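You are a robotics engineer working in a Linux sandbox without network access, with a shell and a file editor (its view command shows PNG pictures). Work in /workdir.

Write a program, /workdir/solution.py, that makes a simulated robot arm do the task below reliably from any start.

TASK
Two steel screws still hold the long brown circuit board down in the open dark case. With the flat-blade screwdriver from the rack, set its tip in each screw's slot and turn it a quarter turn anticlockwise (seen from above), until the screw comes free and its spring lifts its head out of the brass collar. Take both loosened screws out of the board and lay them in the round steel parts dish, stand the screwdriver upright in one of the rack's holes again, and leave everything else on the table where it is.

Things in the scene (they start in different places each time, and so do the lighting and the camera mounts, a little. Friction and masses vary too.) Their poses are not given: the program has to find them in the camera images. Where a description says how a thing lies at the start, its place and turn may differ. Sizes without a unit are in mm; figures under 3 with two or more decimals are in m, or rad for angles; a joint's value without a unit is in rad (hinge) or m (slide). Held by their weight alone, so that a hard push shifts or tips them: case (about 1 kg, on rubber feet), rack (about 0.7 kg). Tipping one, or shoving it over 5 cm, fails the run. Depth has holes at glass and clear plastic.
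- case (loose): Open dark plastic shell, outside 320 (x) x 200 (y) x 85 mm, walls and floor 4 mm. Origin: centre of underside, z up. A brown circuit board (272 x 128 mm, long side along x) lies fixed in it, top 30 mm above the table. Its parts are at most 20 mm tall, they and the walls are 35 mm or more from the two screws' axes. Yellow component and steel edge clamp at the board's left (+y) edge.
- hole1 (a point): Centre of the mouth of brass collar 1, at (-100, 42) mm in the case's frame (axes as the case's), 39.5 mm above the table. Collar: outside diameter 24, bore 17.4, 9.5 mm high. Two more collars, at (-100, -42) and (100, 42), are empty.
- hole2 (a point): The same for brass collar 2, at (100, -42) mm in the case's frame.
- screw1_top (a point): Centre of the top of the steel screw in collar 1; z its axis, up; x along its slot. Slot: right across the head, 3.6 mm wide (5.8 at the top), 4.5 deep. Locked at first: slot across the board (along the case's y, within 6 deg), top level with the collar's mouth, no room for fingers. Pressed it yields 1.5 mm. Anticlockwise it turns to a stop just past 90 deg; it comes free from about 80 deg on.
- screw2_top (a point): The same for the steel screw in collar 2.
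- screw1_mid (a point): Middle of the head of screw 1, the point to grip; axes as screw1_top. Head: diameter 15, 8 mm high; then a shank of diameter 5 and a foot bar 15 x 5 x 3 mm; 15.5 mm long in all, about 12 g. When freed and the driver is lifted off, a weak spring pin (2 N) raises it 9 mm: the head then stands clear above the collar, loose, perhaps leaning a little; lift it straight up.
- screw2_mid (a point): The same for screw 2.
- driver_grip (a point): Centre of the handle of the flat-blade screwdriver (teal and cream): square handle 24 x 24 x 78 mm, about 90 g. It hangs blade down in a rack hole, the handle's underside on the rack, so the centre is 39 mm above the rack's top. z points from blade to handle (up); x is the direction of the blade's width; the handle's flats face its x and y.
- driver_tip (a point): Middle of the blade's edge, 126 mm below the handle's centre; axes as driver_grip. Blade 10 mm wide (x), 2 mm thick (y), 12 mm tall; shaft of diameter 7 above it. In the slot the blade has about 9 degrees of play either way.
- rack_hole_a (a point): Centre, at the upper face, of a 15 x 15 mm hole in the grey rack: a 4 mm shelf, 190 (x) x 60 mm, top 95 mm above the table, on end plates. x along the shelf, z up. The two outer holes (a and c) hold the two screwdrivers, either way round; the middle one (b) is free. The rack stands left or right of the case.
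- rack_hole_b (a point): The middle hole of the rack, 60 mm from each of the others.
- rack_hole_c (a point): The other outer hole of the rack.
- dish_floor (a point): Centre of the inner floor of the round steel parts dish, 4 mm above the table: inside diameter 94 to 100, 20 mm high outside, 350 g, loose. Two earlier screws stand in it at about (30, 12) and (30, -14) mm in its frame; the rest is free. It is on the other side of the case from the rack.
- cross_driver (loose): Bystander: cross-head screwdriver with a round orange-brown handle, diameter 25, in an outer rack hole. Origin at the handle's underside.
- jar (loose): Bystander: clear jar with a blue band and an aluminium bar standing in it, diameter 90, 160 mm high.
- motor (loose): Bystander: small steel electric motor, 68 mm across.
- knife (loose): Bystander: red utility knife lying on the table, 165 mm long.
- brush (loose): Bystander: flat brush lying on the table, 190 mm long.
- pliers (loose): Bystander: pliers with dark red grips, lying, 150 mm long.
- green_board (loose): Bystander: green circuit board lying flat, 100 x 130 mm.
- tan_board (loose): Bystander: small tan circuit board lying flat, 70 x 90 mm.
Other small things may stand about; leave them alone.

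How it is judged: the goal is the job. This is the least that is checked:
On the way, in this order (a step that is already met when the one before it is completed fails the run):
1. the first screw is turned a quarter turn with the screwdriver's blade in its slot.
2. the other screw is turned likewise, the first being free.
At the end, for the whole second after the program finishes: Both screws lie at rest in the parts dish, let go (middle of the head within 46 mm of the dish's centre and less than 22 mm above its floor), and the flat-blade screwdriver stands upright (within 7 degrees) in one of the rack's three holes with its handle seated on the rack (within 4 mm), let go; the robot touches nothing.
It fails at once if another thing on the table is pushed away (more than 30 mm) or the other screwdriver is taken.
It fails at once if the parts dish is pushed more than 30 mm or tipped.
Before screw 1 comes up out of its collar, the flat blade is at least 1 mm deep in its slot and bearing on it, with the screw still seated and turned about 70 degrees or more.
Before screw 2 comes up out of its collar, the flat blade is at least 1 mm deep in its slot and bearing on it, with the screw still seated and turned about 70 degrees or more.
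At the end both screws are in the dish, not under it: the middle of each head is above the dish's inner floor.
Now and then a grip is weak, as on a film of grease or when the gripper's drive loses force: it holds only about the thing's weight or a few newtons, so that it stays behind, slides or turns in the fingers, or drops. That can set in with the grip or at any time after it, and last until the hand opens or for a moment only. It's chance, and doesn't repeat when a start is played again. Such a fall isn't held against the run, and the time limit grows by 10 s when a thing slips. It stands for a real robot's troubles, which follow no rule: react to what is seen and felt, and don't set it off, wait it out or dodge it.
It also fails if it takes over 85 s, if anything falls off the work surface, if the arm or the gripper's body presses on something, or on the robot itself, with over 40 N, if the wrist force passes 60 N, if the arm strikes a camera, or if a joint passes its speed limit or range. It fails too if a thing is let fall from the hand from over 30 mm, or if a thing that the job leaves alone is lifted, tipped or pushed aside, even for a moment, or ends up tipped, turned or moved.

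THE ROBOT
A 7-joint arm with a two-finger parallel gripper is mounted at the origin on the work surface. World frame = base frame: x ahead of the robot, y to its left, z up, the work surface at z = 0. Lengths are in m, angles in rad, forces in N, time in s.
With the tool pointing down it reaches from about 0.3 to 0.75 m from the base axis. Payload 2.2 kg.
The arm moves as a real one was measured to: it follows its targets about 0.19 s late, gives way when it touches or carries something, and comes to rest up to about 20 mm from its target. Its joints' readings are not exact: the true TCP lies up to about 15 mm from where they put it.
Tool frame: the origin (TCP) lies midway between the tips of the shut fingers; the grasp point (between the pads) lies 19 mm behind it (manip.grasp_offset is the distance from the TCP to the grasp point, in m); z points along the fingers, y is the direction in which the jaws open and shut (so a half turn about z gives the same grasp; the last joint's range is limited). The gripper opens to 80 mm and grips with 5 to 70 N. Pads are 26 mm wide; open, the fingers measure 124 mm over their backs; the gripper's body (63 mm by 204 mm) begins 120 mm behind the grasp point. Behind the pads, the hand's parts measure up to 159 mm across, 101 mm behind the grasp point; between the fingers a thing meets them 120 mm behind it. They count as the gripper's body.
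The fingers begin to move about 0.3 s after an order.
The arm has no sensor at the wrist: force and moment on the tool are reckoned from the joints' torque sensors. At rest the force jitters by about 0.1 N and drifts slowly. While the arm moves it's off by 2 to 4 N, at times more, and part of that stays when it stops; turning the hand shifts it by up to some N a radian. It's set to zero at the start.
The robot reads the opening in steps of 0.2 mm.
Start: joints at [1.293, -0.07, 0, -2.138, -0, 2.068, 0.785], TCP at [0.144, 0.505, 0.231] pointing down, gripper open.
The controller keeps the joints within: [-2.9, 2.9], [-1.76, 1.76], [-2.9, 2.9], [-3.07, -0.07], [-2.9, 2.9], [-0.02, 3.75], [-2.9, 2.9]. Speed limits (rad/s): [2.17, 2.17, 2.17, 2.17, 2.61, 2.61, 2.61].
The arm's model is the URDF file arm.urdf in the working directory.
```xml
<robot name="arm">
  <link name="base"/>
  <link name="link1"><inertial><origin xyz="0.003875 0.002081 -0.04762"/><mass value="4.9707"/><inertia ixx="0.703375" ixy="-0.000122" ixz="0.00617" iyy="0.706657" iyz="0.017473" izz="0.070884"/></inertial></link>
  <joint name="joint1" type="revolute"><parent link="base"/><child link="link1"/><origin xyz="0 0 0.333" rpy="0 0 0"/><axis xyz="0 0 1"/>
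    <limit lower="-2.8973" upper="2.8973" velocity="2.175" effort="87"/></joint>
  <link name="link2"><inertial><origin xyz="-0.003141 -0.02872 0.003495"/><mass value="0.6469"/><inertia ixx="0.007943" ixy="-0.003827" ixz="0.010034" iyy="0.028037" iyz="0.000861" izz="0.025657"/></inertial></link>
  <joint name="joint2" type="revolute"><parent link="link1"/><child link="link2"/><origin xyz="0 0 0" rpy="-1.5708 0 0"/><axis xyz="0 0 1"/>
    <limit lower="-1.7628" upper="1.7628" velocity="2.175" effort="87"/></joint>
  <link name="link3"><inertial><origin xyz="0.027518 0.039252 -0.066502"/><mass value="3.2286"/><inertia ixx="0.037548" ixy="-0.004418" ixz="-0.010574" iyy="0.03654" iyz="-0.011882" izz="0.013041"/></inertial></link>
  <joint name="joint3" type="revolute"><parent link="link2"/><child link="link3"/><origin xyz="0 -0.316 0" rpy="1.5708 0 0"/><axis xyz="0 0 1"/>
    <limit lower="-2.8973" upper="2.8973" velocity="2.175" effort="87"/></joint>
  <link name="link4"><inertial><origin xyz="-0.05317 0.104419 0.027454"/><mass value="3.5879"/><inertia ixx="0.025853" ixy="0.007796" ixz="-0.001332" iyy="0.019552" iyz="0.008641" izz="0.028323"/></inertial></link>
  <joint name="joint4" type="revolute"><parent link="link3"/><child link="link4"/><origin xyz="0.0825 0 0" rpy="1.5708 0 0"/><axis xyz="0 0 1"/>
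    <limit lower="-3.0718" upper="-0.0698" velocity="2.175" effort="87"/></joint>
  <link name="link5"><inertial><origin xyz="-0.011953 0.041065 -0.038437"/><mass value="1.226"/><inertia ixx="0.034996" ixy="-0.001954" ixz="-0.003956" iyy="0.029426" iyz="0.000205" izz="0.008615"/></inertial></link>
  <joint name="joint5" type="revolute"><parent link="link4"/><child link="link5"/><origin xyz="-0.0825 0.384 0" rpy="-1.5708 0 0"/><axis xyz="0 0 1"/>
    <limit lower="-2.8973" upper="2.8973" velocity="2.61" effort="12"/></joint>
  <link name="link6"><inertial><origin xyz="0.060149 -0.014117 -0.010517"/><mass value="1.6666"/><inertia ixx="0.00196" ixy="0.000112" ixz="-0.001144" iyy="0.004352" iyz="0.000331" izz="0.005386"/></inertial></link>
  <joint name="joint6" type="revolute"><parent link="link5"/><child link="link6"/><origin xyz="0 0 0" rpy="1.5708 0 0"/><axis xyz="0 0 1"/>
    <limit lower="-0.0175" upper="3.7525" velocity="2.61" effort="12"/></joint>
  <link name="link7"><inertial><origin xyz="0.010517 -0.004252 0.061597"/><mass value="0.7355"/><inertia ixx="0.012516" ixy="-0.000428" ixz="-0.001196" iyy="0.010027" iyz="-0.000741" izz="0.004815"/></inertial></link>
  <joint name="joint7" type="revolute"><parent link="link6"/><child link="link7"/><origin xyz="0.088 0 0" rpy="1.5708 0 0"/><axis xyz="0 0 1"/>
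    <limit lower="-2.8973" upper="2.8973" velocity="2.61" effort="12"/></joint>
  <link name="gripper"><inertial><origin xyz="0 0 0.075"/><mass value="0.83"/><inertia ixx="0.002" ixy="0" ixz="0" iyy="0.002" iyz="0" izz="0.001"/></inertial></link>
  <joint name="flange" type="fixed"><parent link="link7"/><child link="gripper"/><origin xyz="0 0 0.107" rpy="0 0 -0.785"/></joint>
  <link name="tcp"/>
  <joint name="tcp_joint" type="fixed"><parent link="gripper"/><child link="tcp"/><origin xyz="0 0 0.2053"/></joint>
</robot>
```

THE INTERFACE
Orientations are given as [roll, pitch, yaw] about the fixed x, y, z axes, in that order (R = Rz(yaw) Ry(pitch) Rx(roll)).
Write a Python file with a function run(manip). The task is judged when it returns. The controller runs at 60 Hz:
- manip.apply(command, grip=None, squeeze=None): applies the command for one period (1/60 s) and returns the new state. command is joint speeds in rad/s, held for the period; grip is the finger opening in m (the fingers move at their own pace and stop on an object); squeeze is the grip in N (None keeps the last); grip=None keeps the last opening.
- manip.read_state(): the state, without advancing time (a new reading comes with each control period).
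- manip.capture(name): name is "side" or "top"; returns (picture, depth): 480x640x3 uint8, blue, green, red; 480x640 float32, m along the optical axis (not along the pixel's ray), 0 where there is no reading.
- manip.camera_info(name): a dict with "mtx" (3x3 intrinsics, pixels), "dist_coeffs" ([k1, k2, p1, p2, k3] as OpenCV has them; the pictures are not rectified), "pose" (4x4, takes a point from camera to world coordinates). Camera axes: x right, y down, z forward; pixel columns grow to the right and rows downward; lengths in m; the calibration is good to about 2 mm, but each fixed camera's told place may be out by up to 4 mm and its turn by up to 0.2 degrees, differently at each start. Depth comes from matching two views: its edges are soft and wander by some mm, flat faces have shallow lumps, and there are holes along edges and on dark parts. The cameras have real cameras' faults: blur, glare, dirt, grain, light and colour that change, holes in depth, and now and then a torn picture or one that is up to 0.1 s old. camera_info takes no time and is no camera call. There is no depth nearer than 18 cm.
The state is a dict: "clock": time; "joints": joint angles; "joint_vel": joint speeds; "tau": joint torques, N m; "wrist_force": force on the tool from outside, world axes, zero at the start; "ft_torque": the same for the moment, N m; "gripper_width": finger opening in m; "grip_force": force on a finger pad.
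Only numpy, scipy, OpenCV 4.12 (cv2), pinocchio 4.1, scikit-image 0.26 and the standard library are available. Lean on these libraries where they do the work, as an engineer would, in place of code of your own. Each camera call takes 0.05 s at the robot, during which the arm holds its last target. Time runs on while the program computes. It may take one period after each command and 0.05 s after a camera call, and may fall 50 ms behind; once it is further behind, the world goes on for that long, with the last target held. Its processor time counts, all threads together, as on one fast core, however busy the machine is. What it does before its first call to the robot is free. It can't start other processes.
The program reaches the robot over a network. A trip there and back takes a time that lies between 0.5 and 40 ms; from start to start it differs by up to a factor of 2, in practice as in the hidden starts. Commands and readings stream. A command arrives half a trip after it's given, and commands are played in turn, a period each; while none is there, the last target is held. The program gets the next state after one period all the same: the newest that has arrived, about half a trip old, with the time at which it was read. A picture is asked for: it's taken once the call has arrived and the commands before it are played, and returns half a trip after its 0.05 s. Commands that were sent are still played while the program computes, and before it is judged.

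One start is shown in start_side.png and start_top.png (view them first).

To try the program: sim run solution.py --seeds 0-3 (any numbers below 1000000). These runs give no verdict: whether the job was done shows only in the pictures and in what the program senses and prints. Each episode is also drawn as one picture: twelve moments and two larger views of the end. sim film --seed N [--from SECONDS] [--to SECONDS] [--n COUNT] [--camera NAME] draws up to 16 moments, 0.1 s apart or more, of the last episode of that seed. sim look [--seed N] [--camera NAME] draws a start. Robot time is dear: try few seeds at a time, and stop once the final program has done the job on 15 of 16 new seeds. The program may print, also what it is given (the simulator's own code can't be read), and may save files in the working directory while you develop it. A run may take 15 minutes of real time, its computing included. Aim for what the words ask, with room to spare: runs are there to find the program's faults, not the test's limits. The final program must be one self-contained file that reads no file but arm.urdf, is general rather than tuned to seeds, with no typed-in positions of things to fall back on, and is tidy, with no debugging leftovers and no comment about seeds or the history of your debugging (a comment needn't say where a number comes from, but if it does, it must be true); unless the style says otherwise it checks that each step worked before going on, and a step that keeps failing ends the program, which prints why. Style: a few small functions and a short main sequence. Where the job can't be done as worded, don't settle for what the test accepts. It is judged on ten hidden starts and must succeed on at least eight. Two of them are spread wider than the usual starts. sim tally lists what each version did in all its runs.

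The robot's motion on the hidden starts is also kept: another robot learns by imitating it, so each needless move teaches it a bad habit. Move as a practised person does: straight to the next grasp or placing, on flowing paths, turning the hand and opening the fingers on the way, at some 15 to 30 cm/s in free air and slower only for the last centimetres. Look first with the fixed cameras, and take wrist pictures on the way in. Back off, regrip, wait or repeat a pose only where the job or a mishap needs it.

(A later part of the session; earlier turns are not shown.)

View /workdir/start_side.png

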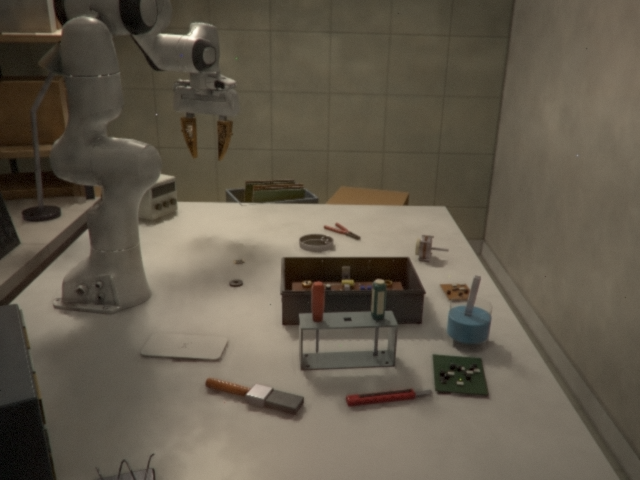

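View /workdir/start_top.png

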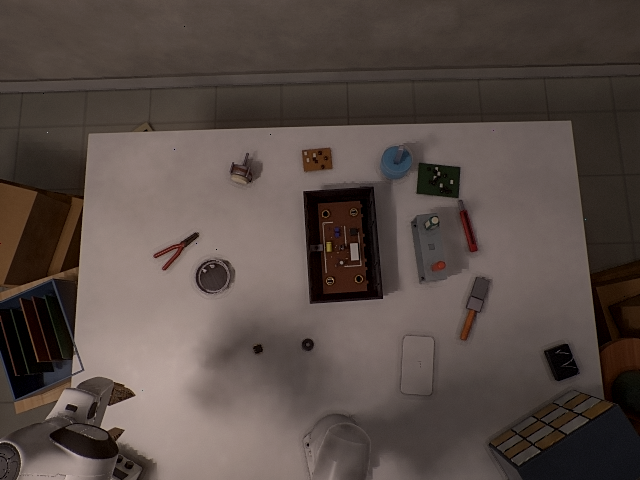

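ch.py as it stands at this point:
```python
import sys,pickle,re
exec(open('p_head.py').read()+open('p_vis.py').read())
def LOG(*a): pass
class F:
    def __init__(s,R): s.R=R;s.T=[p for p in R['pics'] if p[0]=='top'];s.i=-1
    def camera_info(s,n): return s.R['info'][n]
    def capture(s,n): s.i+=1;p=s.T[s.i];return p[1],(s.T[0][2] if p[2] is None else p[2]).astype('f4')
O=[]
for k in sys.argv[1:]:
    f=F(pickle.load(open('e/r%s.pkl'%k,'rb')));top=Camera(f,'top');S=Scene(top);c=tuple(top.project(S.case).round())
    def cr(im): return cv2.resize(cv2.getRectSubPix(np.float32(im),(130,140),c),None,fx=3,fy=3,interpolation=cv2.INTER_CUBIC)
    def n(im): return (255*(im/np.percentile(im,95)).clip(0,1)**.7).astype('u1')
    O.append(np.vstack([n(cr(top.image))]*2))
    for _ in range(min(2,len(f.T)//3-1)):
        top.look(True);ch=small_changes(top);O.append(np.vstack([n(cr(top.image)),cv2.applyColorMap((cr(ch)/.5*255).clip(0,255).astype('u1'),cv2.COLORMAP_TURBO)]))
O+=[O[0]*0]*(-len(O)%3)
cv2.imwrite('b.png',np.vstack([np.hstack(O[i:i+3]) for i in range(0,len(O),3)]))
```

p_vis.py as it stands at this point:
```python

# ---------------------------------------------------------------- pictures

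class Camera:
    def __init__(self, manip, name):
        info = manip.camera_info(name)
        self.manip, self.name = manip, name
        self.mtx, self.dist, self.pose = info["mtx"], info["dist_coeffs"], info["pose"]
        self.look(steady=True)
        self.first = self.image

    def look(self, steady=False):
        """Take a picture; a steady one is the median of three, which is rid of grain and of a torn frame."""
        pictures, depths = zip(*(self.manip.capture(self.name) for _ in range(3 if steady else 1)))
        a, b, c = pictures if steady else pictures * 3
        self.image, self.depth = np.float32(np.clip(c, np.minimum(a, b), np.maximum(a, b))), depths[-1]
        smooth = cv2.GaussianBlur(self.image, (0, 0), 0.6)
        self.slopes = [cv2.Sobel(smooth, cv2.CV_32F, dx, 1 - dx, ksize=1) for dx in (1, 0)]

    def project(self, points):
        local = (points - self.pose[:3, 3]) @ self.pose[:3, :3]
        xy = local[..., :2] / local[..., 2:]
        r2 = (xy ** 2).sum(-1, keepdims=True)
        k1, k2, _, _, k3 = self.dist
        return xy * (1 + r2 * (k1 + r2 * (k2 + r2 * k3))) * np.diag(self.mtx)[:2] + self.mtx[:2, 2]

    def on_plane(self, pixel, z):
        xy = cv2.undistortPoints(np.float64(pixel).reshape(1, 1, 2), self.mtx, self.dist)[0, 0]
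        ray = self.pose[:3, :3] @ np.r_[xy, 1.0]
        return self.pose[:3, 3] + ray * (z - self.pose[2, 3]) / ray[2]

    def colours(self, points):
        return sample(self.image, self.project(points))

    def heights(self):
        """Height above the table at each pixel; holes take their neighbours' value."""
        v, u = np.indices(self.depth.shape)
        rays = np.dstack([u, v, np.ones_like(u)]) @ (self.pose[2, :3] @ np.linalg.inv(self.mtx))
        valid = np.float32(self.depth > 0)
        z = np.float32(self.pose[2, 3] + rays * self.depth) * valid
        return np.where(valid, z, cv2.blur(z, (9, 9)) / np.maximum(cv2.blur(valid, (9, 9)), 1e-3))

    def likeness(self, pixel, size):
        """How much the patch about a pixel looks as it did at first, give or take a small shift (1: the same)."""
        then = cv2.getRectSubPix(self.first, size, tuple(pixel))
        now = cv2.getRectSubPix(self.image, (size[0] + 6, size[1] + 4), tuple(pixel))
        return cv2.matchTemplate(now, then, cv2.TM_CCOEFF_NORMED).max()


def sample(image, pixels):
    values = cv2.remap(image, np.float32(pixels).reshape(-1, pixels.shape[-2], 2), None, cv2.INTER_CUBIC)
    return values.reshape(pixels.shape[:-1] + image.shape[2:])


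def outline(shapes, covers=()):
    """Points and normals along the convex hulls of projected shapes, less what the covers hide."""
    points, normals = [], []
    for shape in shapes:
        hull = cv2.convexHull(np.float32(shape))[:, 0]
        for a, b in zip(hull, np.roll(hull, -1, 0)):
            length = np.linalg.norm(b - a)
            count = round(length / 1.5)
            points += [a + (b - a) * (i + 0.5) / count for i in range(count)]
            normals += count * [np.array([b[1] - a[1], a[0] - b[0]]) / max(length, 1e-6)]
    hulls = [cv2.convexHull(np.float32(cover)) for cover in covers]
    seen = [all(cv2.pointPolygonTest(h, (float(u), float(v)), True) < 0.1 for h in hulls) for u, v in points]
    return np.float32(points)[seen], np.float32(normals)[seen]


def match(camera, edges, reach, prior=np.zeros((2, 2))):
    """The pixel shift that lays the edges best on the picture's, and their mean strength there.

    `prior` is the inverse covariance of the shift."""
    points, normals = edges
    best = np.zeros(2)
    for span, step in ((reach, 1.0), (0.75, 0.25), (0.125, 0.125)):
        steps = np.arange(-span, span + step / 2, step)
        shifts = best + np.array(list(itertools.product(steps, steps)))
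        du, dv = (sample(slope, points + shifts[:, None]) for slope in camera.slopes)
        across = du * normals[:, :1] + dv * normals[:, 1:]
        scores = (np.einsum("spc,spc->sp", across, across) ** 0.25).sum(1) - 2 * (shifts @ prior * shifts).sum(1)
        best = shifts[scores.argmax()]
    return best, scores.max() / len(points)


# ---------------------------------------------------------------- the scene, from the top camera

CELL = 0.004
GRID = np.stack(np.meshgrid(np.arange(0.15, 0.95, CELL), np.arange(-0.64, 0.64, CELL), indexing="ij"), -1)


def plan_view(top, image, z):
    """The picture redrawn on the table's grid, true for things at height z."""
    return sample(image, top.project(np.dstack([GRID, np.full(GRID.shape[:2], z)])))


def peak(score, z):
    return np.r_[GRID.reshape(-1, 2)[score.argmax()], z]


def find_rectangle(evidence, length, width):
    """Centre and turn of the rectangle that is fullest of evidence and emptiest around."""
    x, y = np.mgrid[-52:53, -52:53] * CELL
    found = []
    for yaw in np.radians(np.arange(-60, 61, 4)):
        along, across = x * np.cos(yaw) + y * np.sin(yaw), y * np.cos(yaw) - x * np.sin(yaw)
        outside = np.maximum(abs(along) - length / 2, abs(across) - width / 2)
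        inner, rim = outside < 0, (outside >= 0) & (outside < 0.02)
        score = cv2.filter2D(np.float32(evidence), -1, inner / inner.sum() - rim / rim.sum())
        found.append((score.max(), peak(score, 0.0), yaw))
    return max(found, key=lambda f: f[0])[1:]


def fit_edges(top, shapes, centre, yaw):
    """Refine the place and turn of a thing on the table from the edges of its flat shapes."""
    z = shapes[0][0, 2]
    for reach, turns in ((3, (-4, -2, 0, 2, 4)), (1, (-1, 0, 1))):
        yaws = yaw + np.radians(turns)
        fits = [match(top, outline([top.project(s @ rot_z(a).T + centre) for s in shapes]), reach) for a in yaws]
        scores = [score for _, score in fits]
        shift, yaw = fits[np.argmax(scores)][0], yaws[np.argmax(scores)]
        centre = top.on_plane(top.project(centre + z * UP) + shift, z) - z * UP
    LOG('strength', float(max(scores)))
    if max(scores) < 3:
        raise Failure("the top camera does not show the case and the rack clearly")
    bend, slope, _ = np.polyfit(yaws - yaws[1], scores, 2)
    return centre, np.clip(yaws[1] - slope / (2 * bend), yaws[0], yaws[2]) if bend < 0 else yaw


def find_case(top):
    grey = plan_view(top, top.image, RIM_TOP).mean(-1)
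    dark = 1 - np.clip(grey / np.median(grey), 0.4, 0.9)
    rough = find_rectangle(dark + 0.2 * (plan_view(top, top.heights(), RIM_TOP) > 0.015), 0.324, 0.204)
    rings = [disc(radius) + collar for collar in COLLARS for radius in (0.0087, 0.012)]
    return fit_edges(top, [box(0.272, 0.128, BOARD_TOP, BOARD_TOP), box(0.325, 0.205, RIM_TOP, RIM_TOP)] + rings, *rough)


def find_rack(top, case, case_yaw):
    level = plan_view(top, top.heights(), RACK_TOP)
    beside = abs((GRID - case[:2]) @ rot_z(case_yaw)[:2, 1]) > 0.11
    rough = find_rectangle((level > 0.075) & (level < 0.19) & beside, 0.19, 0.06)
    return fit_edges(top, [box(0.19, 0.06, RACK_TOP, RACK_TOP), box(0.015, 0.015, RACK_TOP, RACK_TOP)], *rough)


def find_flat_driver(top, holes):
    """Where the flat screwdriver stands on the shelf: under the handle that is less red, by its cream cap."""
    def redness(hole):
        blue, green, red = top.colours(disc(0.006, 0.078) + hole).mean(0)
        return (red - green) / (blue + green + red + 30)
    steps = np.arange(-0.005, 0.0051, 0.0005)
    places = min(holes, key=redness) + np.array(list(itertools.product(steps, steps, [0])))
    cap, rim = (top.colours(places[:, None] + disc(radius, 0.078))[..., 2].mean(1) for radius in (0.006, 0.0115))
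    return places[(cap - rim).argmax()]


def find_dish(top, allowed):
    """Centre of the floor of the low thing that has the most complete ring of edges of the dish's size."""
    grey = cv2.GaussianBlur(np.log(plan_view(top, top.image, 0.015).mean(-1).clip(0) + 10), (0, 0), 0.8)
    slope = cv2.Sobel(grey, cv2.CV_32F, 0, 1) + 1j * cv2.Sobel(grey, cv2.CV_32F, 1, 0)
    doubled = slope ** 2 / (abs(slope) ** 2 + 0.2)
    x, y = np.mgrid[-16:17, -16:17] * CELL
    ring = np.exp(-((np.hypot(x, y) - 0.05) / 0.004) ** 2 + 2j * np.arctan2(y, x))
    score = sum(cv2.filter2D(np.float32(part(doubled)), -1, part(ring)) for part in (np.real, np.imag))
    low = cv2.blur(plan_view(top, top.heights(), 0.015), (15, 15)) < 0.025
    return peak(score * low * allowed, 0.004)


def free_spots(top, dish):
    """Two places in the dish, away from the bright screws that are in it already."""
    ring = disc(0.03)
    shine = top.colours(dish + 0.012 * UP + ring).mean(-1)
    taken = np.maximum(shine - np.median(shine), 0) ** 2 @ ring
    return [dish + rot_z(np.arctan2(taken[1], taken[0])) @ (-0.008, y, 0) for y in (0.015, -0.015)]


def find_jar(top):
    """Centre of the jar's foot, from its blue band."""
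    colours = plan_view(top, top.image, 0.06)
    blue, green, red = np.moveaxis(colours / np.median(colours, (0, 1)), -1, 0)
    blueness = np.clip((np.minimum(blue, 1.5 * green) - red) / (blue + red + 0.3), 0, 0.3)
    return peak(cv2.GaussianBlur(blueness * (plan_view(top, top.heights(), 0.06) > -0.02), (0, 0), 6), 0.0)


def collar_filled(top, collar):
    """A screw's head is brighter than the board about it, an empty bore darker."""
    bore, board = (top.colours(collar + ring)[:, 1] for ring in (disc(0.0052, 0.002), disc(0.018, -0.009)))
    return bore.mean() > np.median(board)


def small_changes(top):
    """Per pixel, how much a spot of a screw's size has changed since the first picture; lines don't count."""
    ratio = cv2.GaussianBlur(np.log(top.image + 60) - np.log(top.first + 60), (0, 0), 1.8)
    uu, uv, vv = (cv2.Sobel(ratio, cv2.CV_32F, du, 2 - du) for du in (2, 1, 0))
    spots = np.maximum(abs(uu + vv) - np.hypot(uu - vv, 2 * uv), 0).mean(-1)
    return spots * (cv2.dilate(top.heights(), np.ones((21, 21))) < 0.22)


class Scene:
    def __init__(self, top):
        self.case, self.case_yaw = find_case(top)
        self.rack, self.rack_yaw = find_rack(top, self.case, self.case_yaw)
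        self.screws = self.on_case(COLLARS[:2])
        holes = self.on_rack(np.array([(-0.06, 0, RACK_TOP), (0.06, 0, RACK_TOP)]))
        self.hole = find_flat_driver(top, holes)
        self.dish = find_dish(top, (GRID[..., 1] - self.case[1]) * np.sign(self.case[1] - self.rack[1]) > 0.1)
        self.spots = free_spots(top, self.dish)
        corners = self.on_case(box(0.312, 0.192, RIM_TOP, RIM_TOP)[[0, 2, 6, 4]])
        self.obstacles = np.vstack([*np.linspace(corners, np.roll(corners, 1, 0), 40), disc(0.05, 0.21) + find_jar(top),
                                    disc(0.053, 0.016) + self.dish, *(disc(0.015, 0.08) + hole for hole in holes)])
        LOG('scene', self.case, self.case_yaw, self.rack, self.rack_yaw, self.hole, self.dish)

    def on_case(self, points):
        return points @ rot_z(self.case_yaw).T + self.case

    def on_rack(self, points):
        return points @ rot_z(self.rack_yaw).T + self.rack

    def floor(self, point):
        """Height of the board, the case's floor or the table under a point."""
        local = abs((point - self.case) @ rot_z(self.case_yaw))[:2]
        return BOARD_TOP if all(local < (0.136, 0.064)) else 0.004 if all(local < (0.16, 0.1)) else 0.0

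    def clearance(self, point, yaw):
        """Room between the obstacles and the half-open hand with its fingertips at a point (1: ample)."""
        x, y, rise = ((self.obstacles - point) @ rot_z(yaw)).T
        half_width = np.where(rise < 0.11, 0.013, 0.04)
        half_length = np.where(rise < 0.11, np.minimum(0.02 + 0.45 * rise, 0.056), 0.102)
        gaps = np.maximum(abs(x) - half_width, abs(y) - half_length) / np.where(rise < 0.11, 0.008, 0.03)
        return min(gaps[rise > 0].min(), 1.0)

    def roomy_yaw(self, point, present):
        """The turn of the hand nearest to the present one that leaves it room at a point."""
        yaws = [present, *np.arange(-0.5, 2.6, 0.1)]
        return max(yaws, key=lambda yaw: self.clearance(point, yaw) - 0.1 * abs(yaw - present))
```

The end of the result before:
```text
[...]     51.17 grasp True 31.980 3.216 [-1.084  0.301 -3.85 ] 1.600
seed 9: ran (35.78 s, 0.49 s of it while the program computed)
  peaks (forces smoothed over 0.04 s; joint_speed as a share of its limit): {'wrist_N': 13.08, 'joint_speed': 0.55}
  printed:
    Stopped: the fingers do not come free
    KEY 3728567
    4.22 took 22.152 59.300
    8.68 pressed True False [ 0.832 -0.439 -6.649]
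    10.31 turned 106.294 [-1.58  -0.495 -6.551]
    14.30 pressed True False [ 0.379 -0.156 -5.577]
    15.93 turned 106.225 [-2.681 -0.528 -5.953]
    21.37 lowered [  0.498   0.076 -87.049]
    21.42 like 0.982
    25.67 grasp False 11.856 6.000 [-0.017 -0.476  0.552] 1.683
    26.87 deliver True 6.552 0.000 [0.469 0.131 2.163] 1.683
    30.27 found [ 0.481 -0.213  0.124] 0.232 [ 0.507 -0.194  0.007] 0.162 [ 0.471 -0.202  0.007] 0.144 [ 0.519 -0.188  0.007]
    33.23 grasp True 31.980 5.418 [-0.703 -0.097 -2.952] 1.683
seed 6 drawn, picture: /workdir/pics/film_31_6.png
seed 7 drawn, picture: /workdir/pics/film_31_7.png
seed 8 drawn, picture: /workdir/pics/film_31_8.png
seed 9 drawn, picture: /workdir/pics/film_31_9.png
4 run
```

```bash
cd /workdir; sed -i 's|cr(ch)/.5\*255|cr(ch)/.2*255|; s|(130,140),c|(170,140),c|; s/fx=3,fy=3/fx=3.4,fy=3.4/; s/    O.append(np.vstack(\[n(cr(top.image))\]\*2))//' ch.py; python ch.py 3559183 3457879 3593997 3728567
```

View /workdir/b.png

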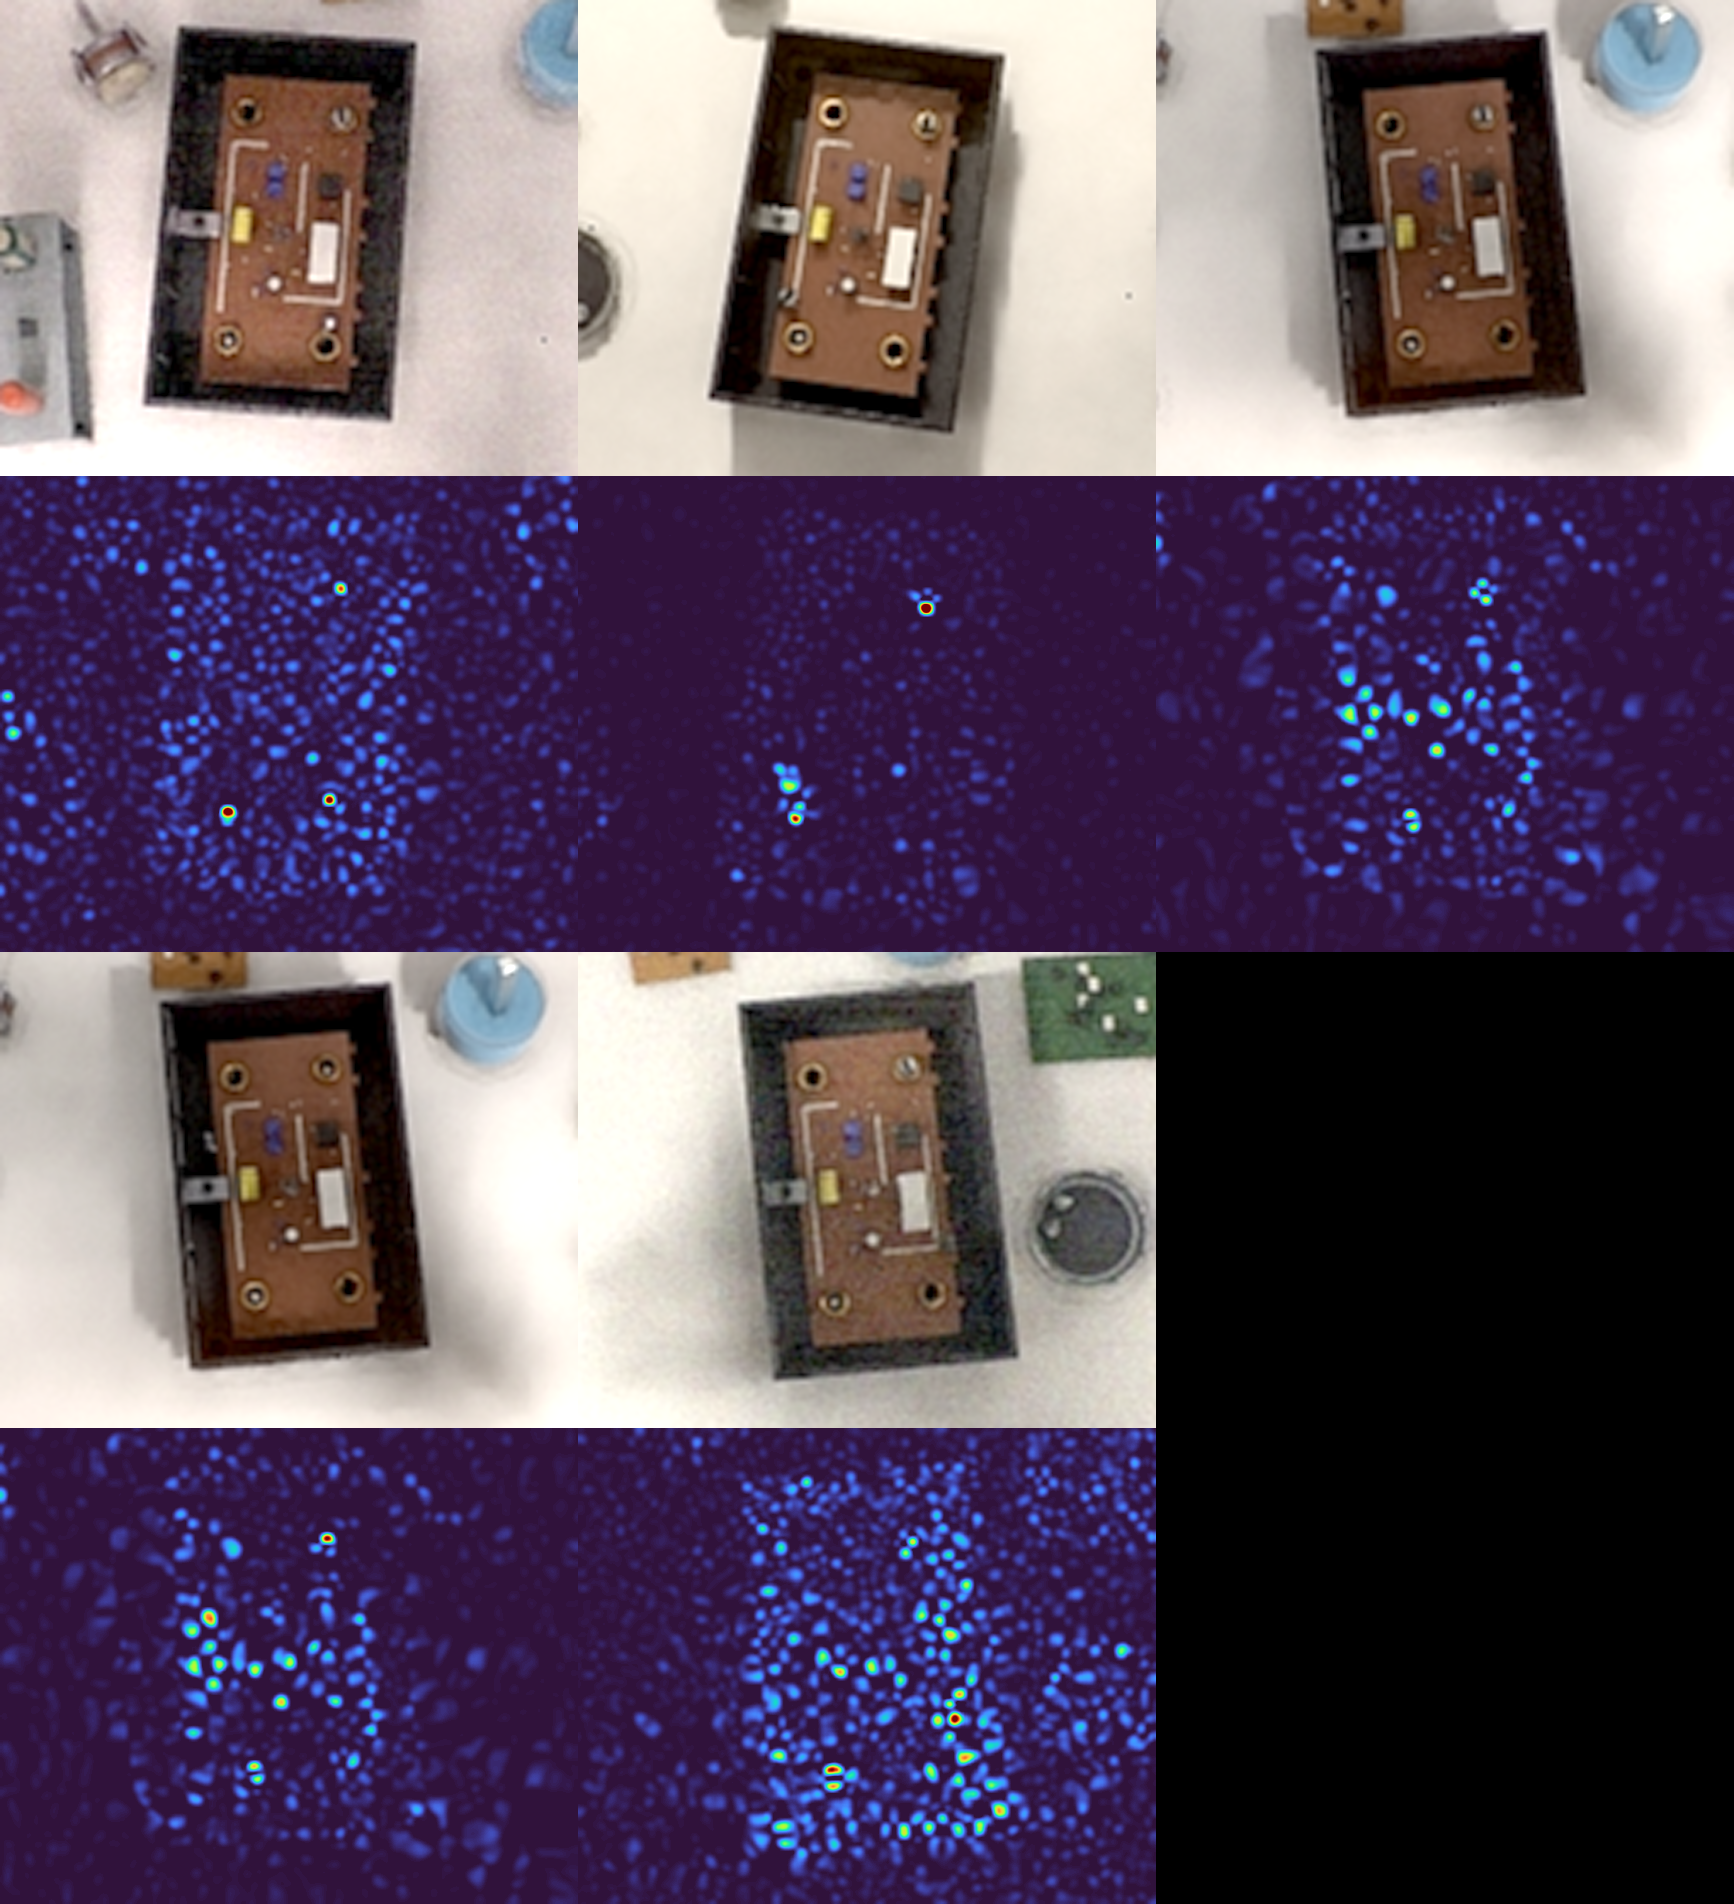

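```bash
cd /workdir; python - <<'E'
exec(open('/dev/stdin').read()) if 0 else None
def rep(f,*pairs):
    s=open(f).read()
    for a,b in pairs:
        assert a in s,(f,a);s=s.replace(a,b)
    open(f,'w').write(s)
s=open('p_vis.py').read();a=s.index('def small_changes');b=s.index('class Scene')
s=s[:a]+'''def small_changes(top):
    """Per pixel, how much new detail there is since the first picture, against the usual amount nearby."""
    def blur(image, sigma):
        return cv2.GaussianBlur(image, (0, 0), sigma)
    now, then = (blur(image, 0.8) - blur(image, 3) for image in (top.image, top.first))
    new = ((now - then * blur(now * then, 6) / (blur(then * then, 6) + 1)) ** 2).mean(-1)
    energy = np.log(blur(new, 1.8) + 0.08 * blur((then ** 2).mean(-1), 1.8) ** 0.5 + 1)
    return (energy - blur(energy, 10)) * (cv2.dilate(top.heights(), np.ones((21, 21))) < 0.22)


'''+s[b:]
open('p_vis.py','w').write(s)
E
sed -i 's|cr(ch)/.2\*255|cr(ch)/3.5*255|' ch.py; python ch.py 3559183 3457879 3593997 3728567
```

View /workdir/b.png

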